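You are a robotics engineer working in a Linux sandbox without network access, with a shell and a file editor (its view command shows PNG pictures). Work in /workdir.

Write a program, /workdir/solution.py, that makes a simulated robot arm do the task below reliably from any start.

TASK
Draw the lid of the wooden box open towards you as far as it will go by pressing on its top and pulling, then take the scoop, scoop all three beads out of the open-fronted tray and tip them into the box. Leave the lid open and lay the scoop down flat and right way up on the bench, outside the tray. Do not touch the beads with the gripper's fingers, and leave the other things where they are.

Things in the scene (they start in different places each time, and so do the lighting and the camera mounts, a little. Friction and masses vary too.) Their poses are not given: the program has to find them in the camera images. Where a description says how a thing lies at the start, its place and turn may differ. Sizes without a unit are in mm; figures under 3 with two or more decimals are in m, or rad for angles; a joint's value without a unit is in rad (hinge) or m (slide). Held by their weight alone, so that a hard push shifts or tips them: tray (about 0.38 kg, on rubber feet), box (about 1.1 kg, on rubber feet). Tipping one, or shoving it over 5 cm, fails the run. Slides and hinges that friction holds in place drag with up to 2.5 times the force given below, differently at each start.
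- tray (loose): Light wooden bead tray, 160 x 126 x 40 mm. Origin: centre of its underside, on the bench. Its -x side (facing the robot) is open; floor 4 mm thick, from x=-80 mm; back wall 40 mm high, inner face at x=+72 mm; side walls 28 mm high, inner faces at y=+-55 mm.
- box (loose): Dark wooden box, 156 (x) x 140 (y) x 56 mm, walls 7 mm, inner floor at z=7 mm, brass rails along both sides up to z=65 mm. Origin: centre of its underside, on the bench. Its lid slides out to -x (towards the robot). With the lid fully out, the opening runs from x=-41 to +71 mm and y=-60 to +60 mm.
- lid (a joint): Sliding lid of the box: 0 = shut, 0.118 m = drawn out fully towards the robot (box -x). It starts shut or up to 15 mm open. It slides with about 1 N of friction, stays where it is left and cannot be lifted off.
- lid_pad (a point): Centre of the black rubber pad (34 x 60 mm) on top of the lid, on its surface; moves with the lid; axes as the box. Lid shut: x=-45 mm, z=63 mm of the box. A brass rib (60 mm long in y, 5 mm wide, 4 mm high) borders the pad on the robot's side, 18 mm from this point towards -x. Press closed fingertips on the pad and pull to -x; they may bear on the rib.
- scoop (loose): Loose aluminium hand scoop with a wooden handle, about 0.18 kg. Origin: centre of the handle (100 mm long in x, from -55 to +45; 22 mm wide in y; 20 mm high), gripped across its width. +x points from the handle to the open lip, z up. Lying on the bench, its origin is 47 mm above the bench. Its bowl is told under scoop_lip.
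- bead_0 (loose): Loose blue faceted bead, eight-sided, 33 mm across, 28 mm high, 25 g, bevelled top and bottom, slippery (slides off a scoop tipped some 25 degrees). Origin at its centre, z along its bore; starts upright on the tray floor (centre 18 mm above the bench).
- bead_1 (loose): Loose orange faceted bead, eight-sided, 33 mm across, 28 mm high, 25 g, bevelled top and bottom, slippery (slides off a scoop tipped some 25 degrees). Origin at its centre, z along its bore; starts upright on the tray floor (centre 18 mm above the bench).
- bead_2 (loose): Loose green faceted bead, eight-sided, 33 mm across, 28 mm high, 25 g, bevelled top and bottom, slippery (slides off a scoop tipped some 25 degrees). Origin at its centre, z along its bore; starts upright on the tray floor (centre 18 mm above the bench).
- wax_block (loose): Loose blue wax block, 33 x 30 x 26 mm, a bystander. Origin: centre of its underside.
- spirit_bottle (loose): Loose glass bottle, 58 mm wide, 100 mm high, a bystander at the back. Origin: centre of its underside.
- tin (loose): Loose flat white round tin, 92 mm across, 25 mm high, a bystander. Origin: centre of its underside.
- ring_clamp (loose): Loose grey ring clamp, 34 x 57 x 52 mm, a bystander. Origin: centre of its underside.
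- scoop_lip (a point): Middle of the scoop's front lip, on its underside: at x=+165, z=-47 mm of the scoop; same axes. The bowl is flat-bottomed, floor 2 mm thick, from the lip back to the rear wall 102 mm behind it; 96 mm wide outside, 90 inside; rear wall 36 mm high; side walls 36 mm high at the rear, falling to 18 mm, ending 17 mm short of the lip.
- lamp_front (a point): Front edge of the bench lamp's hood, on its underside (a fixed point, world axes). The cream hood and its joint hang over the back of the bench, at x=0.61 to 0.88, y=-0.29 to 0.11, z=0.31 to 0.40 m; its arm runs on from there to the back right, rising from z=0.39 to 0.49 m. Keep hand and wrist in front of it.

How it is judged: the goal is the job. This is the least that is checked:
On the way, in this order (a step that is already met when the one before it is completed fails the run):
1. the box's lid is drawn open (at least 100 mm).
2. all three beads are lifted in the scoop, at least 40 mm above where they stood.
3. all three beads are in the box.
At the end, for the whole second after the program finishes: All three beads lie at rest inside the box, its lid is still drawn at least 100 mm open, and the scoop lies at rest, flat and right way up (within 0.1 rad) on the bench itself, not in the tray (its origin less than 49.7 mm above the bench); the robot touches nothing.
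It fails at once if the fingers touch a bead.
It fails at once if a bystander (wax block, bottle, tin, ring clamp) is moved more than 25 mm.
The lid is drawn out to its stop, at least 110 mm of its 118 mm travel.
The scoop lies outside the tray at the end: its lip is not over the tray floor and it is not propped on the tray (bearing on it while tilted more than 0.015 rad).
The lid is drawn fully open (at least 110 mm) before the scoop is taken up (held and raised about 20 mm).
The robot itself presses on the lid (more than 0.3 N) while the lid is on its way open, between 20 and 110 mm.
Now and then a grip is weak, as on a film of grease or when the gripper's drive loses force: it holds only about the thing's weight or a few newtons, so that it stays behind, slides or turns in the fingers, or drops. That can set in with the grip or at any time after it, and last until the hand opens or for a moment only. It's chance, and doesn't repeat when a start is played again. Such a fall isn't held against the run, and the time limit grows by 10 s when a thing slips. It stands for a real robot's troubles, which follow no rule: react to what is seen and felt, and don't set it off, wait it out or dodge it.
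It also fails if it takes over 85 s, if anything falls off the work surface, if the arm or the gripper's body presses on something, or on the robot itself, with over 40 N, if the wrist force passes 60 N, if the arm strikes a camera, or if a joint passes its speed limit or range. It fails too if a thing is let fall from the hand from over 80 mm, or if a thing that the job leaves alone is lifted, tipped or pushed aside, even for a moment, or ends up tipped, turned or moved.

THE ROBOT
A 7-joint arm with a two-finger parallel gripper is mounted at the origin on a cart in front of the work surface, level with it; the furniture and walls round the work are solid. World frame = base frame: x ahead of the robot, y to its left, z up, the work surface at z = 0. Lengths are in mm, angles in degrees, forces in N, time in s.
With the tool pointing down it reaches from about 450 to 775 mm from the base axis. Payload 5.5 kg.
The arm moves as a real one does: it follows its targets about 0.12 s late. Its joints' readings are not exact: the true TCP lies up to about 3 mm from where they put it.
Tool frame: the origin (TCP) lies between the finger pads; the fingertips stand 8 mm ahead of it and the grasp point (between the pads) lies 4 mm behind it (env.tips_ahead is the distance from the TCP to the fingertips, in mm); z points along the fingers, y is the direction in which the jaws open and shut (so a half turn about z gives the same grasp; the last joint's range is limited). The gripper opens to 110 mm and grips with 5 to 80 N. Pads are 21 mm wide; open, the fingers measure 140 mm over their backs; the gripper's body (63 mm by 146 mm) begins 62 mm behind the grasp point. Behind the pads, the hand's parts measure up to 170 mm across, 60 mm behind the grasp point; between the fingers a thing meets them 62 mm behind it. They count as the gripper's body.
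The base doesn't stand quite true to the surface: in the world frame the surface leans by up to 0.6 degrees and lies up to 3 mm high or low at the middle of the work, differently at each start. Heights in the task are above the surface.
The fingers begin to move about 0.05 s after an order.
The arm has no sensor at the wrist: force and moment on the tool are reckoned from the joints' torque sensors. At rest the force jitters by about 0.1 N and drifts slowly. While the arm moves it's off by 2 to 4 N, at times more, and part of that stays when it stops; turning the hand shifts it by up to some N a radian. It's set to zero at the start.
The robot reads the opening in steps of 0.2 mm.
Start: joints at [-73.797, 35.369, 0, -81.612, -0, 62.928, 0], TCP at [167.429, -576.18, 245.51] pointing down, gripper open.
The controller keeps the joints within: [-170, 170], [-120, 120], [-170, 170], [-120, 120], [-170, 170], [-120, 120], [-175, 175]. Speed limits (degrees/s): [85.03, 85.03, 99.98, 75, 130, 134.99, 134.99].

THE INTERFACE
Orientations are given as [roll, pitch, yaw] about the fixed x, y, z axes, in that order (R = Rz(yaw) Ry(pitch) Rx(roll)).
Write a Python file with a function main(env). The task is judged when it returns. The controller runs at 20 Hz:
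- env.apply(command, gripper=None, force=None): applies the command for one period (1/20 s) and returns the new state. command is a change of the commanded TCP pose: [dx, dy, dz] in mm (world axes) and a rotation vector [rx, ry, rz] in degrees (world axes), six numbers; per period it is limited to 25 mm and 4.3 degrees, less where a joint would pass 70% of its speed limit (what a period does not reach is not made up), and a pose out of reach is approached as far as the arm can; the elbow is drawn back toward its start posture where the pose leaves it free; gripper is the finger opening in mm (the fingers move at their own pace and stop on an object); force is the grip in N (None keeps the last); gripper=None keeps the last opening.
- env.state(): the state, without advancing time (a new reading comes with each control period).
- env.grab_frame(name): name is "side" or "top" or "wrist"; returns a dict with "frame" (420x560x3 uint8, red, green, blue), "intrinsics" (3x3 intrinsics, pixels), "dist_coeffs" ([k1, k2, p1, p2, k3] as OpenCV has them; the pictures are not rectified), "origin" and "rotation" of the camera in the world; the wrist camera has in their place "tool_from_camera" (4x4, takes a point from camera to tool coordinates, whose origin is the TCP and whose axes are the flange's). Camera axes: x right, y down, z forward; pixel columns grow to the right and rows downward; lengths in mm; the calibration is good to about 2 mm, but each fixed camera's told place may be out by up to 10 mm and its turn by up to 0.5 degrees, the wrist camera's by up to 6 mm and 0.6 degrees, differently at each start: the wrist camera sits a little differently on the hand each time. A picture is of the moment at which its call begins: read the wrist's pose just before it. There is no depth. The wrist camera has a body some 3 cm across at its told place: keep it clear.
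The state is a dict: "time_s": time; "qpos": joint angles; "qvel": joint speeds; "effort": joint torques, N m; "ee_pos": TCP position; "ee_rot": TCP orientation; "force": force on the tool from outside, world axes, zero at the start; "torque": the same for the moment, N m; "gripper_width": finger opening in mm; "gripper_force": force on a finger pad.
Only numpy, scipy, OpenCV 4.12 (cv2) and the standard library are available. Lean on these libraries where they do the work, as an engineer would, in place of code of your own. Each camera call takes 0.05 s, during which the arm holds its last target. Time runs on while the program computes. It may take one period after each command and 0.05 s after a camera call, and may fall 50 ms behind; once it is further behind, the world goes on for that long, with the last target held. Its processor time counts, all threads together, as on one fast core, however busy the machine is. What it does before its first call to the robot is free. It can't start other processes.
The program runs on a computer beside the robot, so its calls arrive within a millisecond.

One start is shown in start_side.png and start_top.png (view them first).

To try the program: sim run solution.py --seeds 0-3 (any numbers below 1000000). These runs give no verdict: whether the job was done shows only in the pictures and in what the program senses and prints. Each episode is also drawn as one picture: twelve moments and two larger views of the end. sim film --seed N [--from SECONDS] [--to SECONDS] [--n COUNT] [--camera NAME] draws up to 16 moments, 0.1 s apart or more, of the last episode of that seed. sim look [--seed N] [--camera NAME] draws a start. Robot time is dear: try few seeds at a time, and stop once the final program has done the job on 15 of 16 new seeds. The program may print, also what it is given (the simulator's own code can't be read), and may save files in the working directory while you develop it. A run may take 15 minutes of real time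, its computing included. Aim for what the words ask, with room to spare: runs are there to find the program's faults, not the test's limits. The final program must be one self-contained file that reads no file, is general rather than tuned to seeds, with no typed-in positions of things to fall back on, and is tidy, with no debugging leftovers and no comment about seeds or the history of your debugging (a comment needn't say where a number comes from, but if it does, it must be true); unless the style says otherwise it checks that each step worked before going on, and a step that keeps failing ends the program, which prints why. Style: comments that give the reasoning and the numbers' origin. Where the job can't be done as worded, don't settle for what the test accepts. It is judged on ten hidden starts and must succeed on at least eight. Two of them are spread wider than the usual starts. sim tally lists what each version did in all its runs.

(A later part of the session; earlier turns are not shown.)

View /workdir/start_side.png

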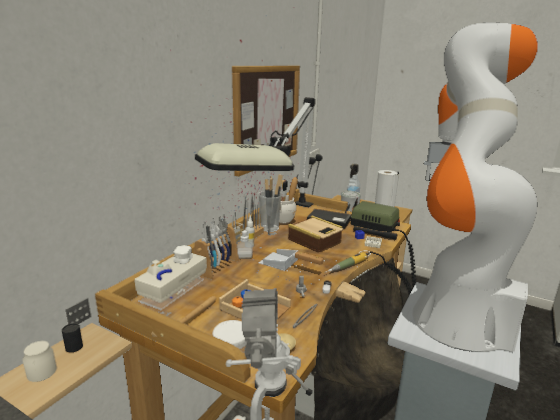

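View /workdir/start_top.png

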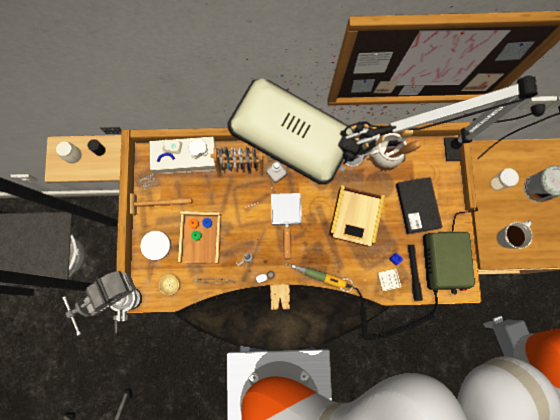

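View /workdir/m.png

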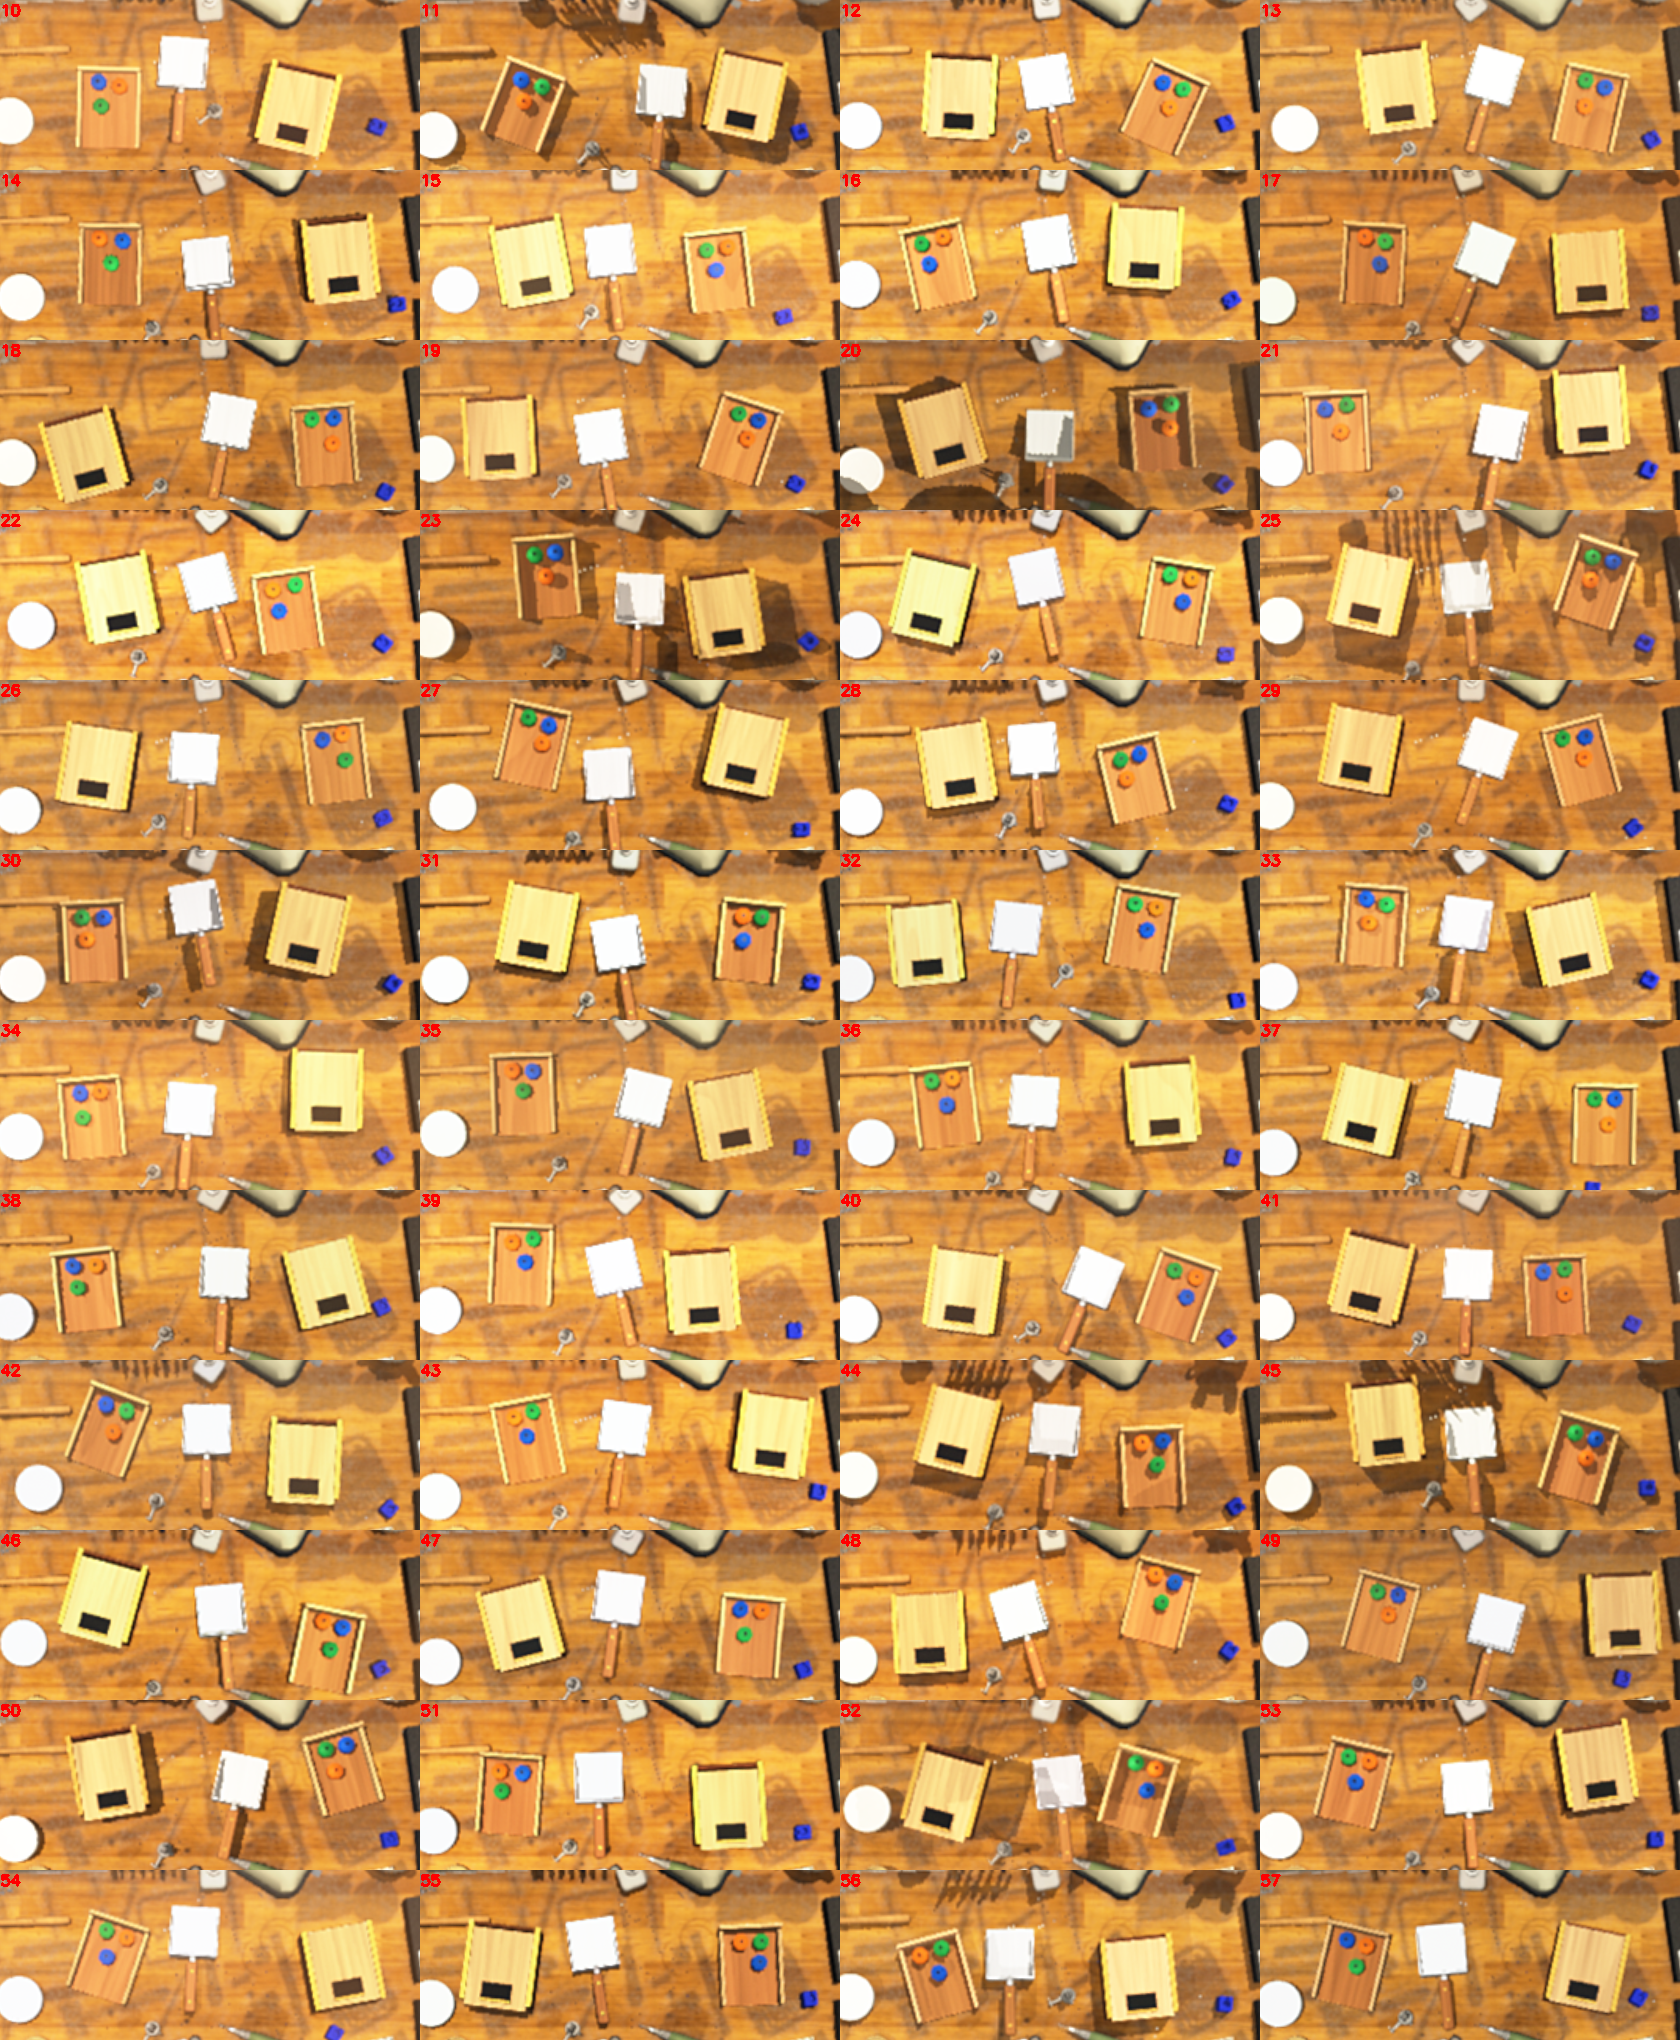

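```bash
cd /workdir; cat > vis.py <<'E'
import cv2
import numpy as np
from scipy.optimize import least_squares
from scipy.spatial.transform import Rotation as Rot


# ------------------------------------------------------------------ poses
def pose(x=0.0, y=0.0, z=0.0, roll=0.0, pitch=0.0, yaw=0.0):
    """4x4 transform. Positive pitch lowers the +x end (the scoop's lip)."""
    T = np.eye(4)
    T[:3, :3] = Rot.from_euler("xyz", [roll, pitch, yaw], degrees=True).as_matrix()
    T[:3, 3] = x, y, z
    return T


def angles(T):
    return Rot.from_matrix(T[:3, :3]).as_euler("xyz", degrees=True)


def carry(T, points):
    return np.asarray(points, float) @ T[:3, :3].T + T[:3, 3]


inv = np.linalg.inv


# ------------------------------------------------------------------ vision
class View:
    """One picture with its camera pose. Colours are kept as logarithms, so
    that an edge has the same contrast in shadow as in full light."""

    def __init__(self, shot, camera):
        self.rgb = shot["frame"]
        self.K, self.dist = shot["intrinsics"], shot["dist_coeffs"]
        self.camera = camera
        self.log = np.log(self.rgb.astype(np.float32) + 6)

    def project(self, points):
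        p = carry(inv(self.camera), points)
        xy = p[..., :2] / np.maximum(p[..., 2:], 1.0)
        xy = xy * (1 + self.dist[0] * (xy ** 2).sum(-1, keepdims=True))
        return xy * self.K[[0, 1], [0, 1]] + self.K[:2, 2]

    def on_plane(self, pixel, z):
        xy = cv2.undistortPoints(np.float64([[pixel]]), self.K, self.dist).ravel()
        ray, origin = self.camera[:3, :3] @ [*xy, 1], self.camera[:3, 3]
        return origin + ray * (z - origin[2]) / ray[2]

    def channel(self, weights, blur):
        return cv2.GaussianBlur(self.log @ np.float32(weights), (0, 0), blur)


def sample(image, uv):
    uv = np.float32(uv)
    return cv2.remap(image, uv, None, cv2.INTER_LINEAR, borderMode=cv2.BORDER_REPLICATE)


class Outline:
    """Straight edges of a thing, in its own frame. Each edge is (from, to,
    inward): the colour channel is higher on the side that `inward` points to."""

    def __init__(self, weights, edges, spacing=5.0):
        self.weights = weights
        rows = []
        for a, b, inward in edges:
            a, b = np.float64(a), np.float64(b)
            n = max(3, int(np.linalg.norm(b - a) / spacing))
            for u in (np.arange(n) + 0.5) / n:
                rows.append([a + u * (b - a), (b - a) / np.linalg.norm(b - a), inward])
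        self.points, self.along, self.inward = np.float64(rows).transpose(1, 0, 2)

    def in_view(self, view, T):
        """Pixels of the edge points and unit normals towards the high side."""
        uv = view.project(carry(T, self.points))
        t = view.project(carry(T, self.points + self.along)) - uv
        side = view.project(carry(T, self.points + self.inward)) - uv
        n = t[:, ::-1] * [1, -1]
        n *= np.sign((n * side).sum(1, keepdims=True)) / np.linalg.norm(n, axis=1, keepdims=True)
        return uv, n

    def search(self, view, guess, dx, dy, dyaw):
        """Best pose on a grid of shifts and turns about the guess."""
        image = view.channel(self.weights, 2.0)
        gx, gy = (cv2.Sobel(image, cv2.CV_32F, i, 1 - i, scale=1 / 8) for i in (1, 0))
        grid = np.float32([(x, y) for x in dx for y in dy])
        best = (-np.inf, guess)
        for yaw in dyaw:
            T = guess @ pose(yaw=yaw)
            uv, n = self.in_view(view, T)
            points = carry(T, self.points)
            per_mm = np.float32([view.project(points + guess[:3, i]) - uv for i in (0, 1)])
            at = np.float32(uv) + (grid @ per_mm.reshape(2, -1)).reshape(len(grid), -1, 2)
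            n = np.float32(n)
            across = sample(gx, at) * n[:, 0] + sample(gy, at) * n[:, 1]
            # Capped, so that many faint edges outvote a few hard shadows.
            score = np.clip(across, -0.02, 0.06).mean(1)
            k = score.argmax()
            if score[k] > best[0]:
                best = (score[k], guess @ pose(*grid[k], yaw=yaw))
        return best[1]

    def refine(self, view, guess, sigma, reaches=(5, 3, 2)):
        """Fits the pose to the picture's edges. `sigma` is how far each of the
        six coordinates may plausibly be from the guess (0: fixed). Returns the
        pose and the share of visible edge points that were found on an edge."""
        image = view.channel(self.weights, 0.7)
        sigma = np.float64(sigma)
        free = sigma > 0

        def moved(q):
            d = np.zeros(6)
            d[free] = q * sigma[free]
            return guess @ pose(*d)

        q = np.zeros(free.sum())
        for reach in reaches:
            uv, n = self.in_view(view, moved(q))
            steps = np.arange(-reach - 0.5, reach + 0.6, 0.25)
            profile = sample(image, uv[:, None] + steps[:, None] * n[:, None])
            slope = profile[:, 4:] - profile[:, :-4]
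            seen = ((uv > 3) & (uv < np.array(image.shape[::-1]) - 4)).all(1)
            ok = seen & (slope.max(1) > 0.05)
            if ok.sum() < 10:
                return guess, 0.0
            edge = (uv + steps[2:-2][slope.argmax(1), None] * n)[ok]

            def misfit(q):
                e = ((view.project(carry(moved(q), self.points[ok])) - edge) * n[ok]).sum(1)
                return np.r_[np.sign(e) * np.sqrt(np.log1p((e / 0.7) ** 2)), q]

            q = least_squares(misfit, q, max_nfev=8).x
        error = ((view.project(carry(moved(q), self.points[ok])) - edge) * n[ok]).sum(1)
        self.dbg = (ok, error)
        return moved(q), (np.abs(error) < 1.3).sum() / max(seen.sum(), len(seen) / 2)


def mirrored(edges):
    """The edges and their mirror images in y."""
    return edges + [tuple((x, -y, z) for x, y, z in edge) for edge in edges]


X, Y, Z = np.eye(3)
BLUE, GREY, BRIGHT = (0, 0, 1), (-1, 0, 1), (0.3, 0.4, 0.3)
TRAY = Outline(BLUE, mirrored([
    ((-78, 55, 27.5), (70, 55, 27.5), Y), ((-78, 63, 27.5), (70, 63, 27.5), -Y),
    ((72, 0, 39.5), (72, 55, 39.5), X), ((80, 0, 39.5), (80, 61, 39.5), -X)]))
LID = Outline(BRIGHT, mirrored([
    ((17, 0, 0), (17, 29, 0), X), ((-15, 30, 0), (16, 30, 0), Y),
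    ((-15.5, 0, 2), (-15.5, 29, 2), -X), ((122, 0, -1), (122, 58, -1), -X)]), 3.0)
BOX = Outline(BRIGHT, mirrored([
    ((78, 0, 56), (78, 58, 56), X),((72, 60, 65), (78, 60, 65), Y),]), 3.0)
BOWL = Outline(GREY, mirrored([
    ((165, 0, -46), (165, 46, -46), -X), ((65, 48, -11), (146, 48, -29), -Y),
    ((63, 9, -11), (63, 47, -11), X)]), 4.0)
E
cat > v2.py <<'E'
from vis import *
import pickle,glob,time
np.set_printoptions(precision=2,suppress=True)
DD=[pickle.load(open(n,'rb')) for n in sorted(glob.glob('d/p1_*.pkl'))]
def tcp(f): return pose(*f['state']['ee_pos'],*f['state']['ee_rot'])
def draw(v,items,z=3):
    I=cv2.resize(v.rgb[...,::-1],None,fx=z,fy=z,interpolation=cv2.INTER_CUBIC)
    for o,T in items:
        for p in o.in_view(v,T)[0]: cv2.circle(I,tuple(np.int32((p+.5)*z-.5+.5)),1,(255,0,255),-1)
    return I
def pads(w,t,zr,hw=10.5,tip=8):
    h=w/2
    return Outline(BRIGHT,mirrored([((-hw,h+t,zr+1),(-hw,h+t,tip-1),Y),((-hw+1,h+t,zr),(hw-1,h+t,zr),-Z),((-hw+1,h,tip),(hw-1,h,tip),Z),((hw,h,zr+1),(hw,h,tip-1),X)]),1.5)
if __name__=='__main__':
  out=[]
  for D in DD:
    f=D[5]; v=View(f,f['tool_from_camera'])
    o=pads(110.6,4,-18)
    out.append(draw(v,[(o,np.eye(4))])[720:1200,150:1400])
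  cv2.imwrite('m.png',np.vstack(out))
E
python3 v2.py
```

View /workdir/m.png

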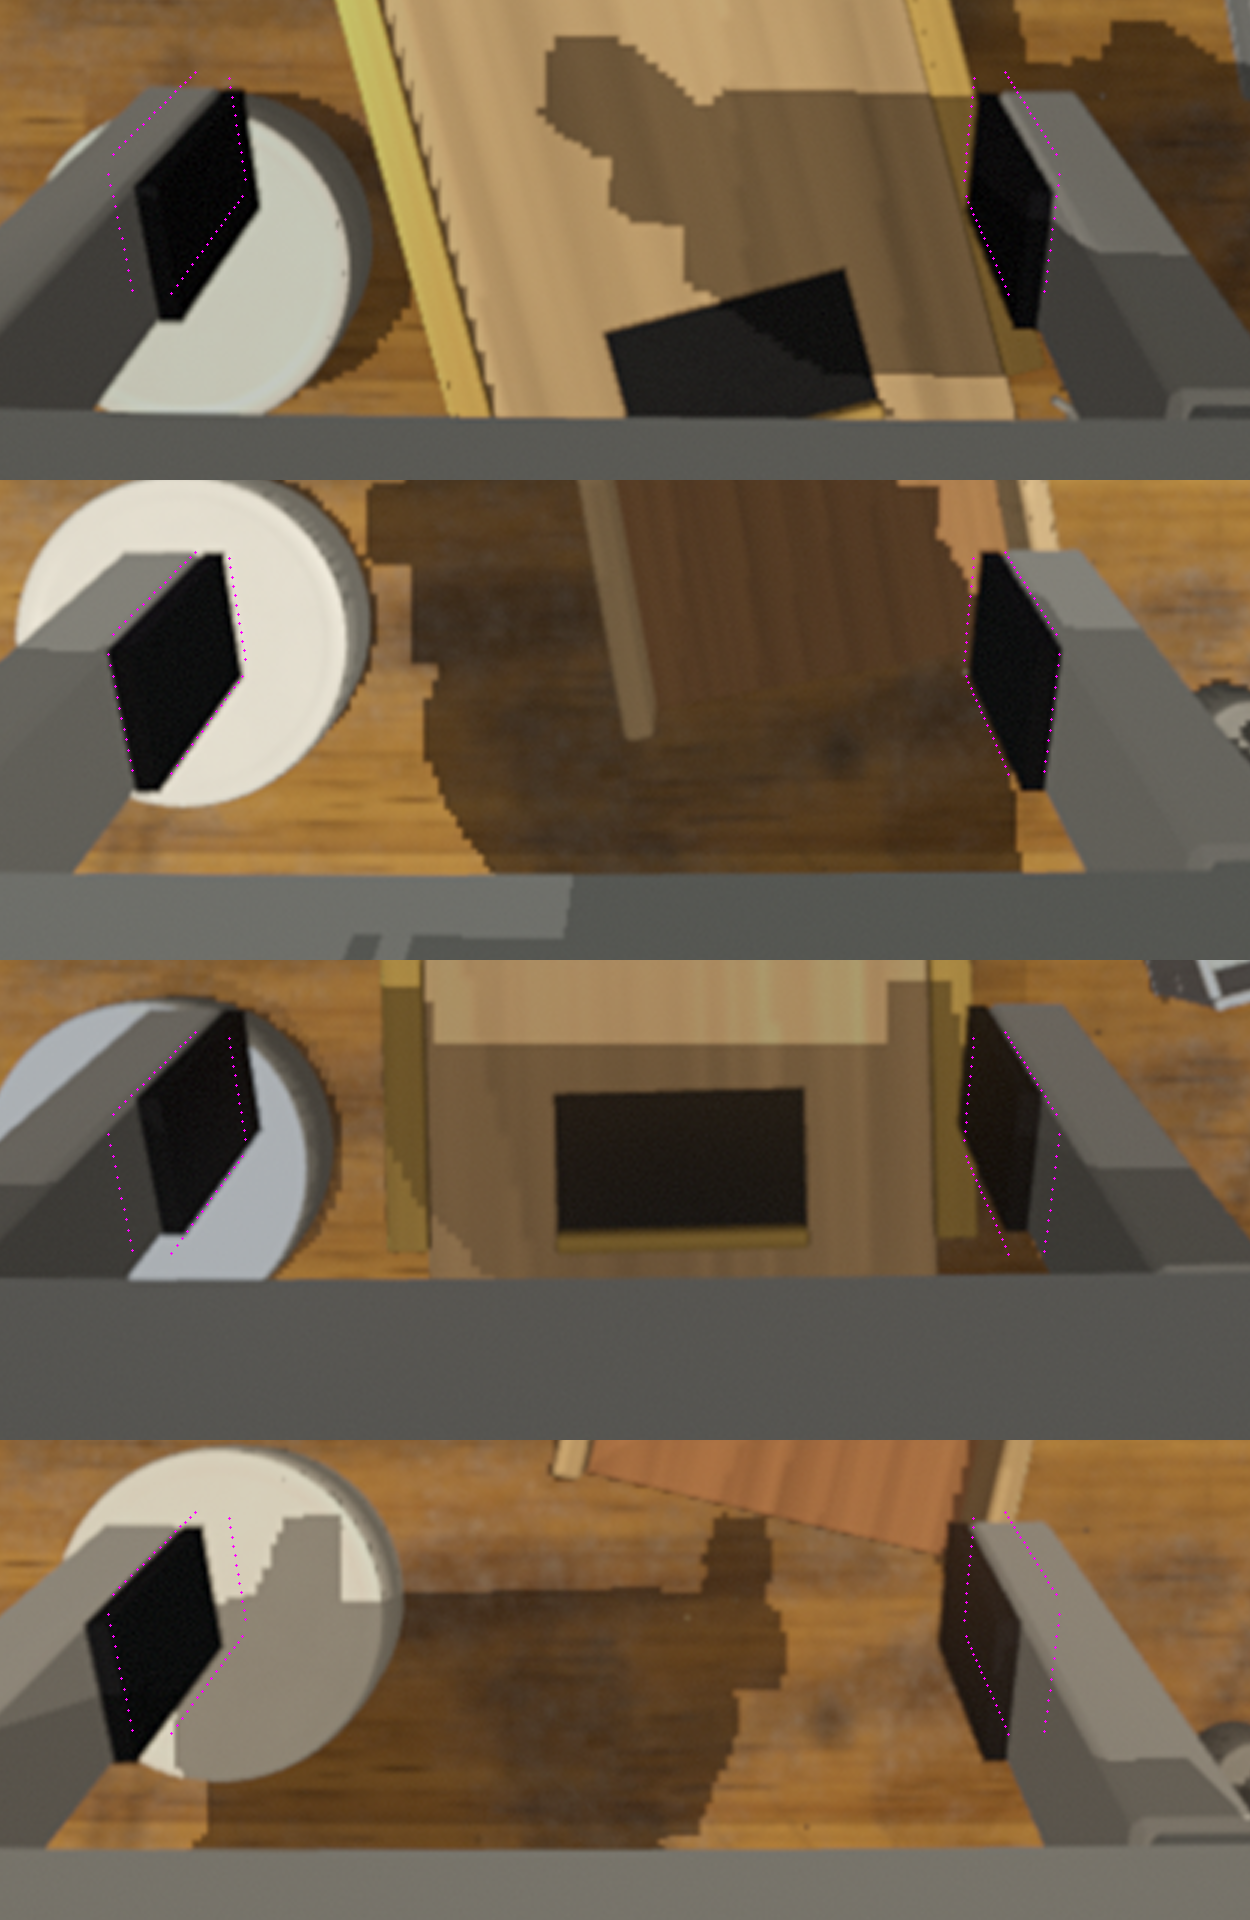

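```bash
cd /workdir; python3 - <<'E'
s=open('vis.py').read()
s=s.replace("def search(self, view, guess, dx, dy, dyaw):","def search(self, view, guess, dx, dy, dz=(0,), dyaw=(0,)):")
s=s.replace("[(x, y) for x in dx for y in dy]","[(x, y, z) for x in dx for y in dy for z in dz]").replace("- uv for i in (0, 1)]","- uv for i in range(3)]").replace("per_mm.reshape(2, -1)","per_mm.reshape(3, -1)")
open('vis.py','w').write(s)
E
cat > v3.py <<'E'
from v2 import *
import itertools
r=np.arange(-8,8.1,1)
def cal(f,o):
    v=View(f,f['tool_from_camera'])
    T=o.search(v,np.eye(4),r,r,r[::2]); T,q=o.refine(v,T,[3,3,3,.4,.4,.4])
    return T,q,o.dbg[1]
o=pads(110.6,4,-18)
res=[]
for t,zr,hw in itertools.product([3,3.5,4],[-17,-18,-19,-20],[10.5,11]):
    o=pads(110.6,t,zr,hw); e=np.concatenate([cal(D[i],o)[2] for D in DD for i in (4,)])
    res.append((np.mean(np.minimum(e**2,2))**.5,t,zr,hw))
res.sort();print(res[:5])
o=pads(110.6,*res[0][1:])
for D in DD:
    for i in (2,3,4,5):
        t=time.time();T,q,e=cal(D[i],o);print(T[:3,3],angles(T),round(q,2),e.std().round(2),round(time.time()-t,3))
E
python3 v3.py
```

```text
[(np.float64(0.5824993039595848), 3, -17, 10.5), (np.float64(0.6202864180971958), 3, -18, 10.5), (np.float64(0.7848554089798718), 3, -19, 10.5), (np.float64(0.8119299625829398), 3.5, -17, 10.5), (np.float64(0.8173531053048035), 3, -17, 11)]
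[ 4.93 -0.96  0.45] [0.25 0.07 0.15] 0.88 0.58 0.032
[ 4.95 -0.96  0.48] [0.31 0.11 0.21] 0.94 0.54 0.032
[ 4.92 -0.92  0.49] [0.45 0.09 0.15] 0.98 0.5 0.047
[ 4.98 -0.96  0.44] [0.35 0.08 0.23] 0.81 0.64 0.037
[-0.   -0.33 -2.74] [-0.17  0.09 -0.06] 0.99 0.5 0.03
[ 0.01 -0.3  -2.84] [ 0.04  0.11 -0.09] 0.99 0.49 0.033
[-0.02 -0.33 -2.74] [-0.11  0.14 -0.09] 1.0 0.53 0.031
[-0.   -0.33 -2.85] [-0.12  0.14 -0.16] 0.86 0.59 0.032
[-0.39 -0.23  4.46] [-0.04  0.16 -0.29] 0.95 0.49 0.032
[-0.45 -0.25  4.36] [-0.02  0.04 -0.3 ] 0.98 0.53 0.03
[-0.47 -0.25  4.43] [-0.05  0.15 -0.33] 1.0 0.5 0.031
[-0.49 -0.29  4.36] [-0.16  0.06 -0.24] 0.98 0.51 0.033
[ 2.82  3.88 -1.24] [-0.1   0.09 -0.2 ] 0.99 0.49 0.029
[ 2.79  3.82 -1.3 ] [-0.25 -0.01 -0.19] 0.98 0.49 0.029
[ 2.74  3.86 -1.3 ] [-0.02 -0.03 -0.28] 0.99 0.53 0.031
[ 2.79  3.84 -1.32] [-0.24  0.02 -0.28] 0.86 0.61 0.029
```

```bash
cd /workdir; cat > v3.py <<'E'
from v2 import *
import itertools
r=np.arange(-8,8.1,1)
def cal(f,o):
    v=View(f,f['tool_from_camera'])
    T=o.search(v,np.eye(4),r,r,r[::2]); T,q=o.refine(v,T,[3,3,3,.4,.4,.4])
    return T,q,o.dbg[1]
res=[]
for t,zr,hw in itertools.product([2,2.5,2.75,3],[-15,-16,-16.5,-17,-18],[10,10.25,10.5]):
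    o=pads(110.6,t,zr,hw); e=np.concatenate([cal(D[i],o)[2] for D in DD for i in (4,)])
    res.append((np.mean(np.minimum(e**2,2))**.5,t,zr,hw))
res.sort();print(res[:5])
o=pads(110.6,*res[0][1:])
out=[]
G=[((540,-215,-15),(480,-5,10),(455,245,18)),None,None,None]
for k,D in enumerate(DD):
    T,q,e=cal(D[4],o);print(T[:3,3],angles(T),round(q,2),e.std().round(2))
    mount=inv(T)@D[4]['tool_from_camera']
    row=[]
    for i,y in ((3,-230),(4,0),(5,230)):
        v=View(D[i],tcp(D[i])@mount); R=np.arange(-75,76,2.5); Yw=np.arange(-30,31,2.5)
        best=[]
        for nm,m,g in ([('bowl',BOWL,pose(470,0,47))] if i==4 else [('tray',TRAY,pose(550,y,0)),('lid',LID,pose(490,y,63))]):
            t=time.time();T=m.search(v,g,R,R,dyaw=Yw); T,q=m.refine(v,T,[5,5,4,0,0,3]);best.append((q,nm,m,T,time.time()-t,m.dbg[1].std() if q else 0))
        best.sort(key=lambda b:-b[0]); q,nm,m,T,dt,sd=best[0]
        print(' ',nm,T[:3,3],angles(T)[2].round(1),[round(b[0],2) for b in best],round(dt,2),round(sd,2))
        row.append(draw(v,[(m,T)],2)[60:780,150:850])
    out.append(np.hstack(row))
cv2.imwrite('m.png',np.vstack(out))
E
python3 v3.py
```

View /workdir/m.png

```text
[(np.float64(0.25693635570966344), 2.75, -18, 10.25), (np.float64(0.26964655184306097), 2.5, -18, 10.25), (np.float64(0.27686970813242556), 3, -17, 10), (np.float64(0.28630569174992326), 2.75, -18, 10), (np.float64(0.3277565440074362), 3, -18, 10)]
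[ 4.53 -1.01  0.88] [0.27 0.11 0.19] 1.0 0.22
  tray [ 526.63 -212.77   -0.22] -13.2 [np.float64(0.98), np.float64(0.49)] 0.3 0.4
  bowl [455.37  10.44  55.05] 11.2 [np.float64(0.85)] 0.18 0.72
  lid [450.86 226.48  66.27] 15.2 [np.float64(0.73), np.float64(0.32)] 0.22 0.66
[-0.37 -0.43 -2.34] [-0.33  0.12  0.02] 1.0 0.21
  lid [ 530.68 -300.35   61.62] 6.1 [np.float64(0.76), np.float64(0.33)] 0.22 0.73
  bowl [459.71 -20.63  52.36] 6.0 [np.float64(1.0)] 0.18 0.77
  tray [550.65 206.91  -1.38] 10.1 [np.float64(0.86), np.float64(0.47)] 0.33 0.71
[-0.83 -0.31  4.83] [-0.18  0.11 -0.26] 1.0 0.23
  tray [ 540.67 -234.29    4.05] -6.0 [np.float64(1.0), np.float64(0.34)] 0.33 0.33
  bowl [469.78  31.48  60.99] 14.7 [np.float64(1.0)] 0.13 0.51
  lid [484.3  239.87  67.31] 1.0 [np.float64(1.0), np.float64(0.33)] 0.24 0.33
[ 2.47  3.75 -0.86] [-0.25  0.03 -0.  ] 1.0 0.22
  lid [ 495.1  -193.08   63.56] 9.2 [np.float64(0.97), np.float64(0.37)] 0.22 0.46
  bowl [495.07  19.5   53.16] 5.4 [np.float64(1.0)] 0.18 0.63
  tray [587.82 190.99   0.08] -13.4 [np.float64(0.97), np.float64(0.46)] 0.33 0.36
```

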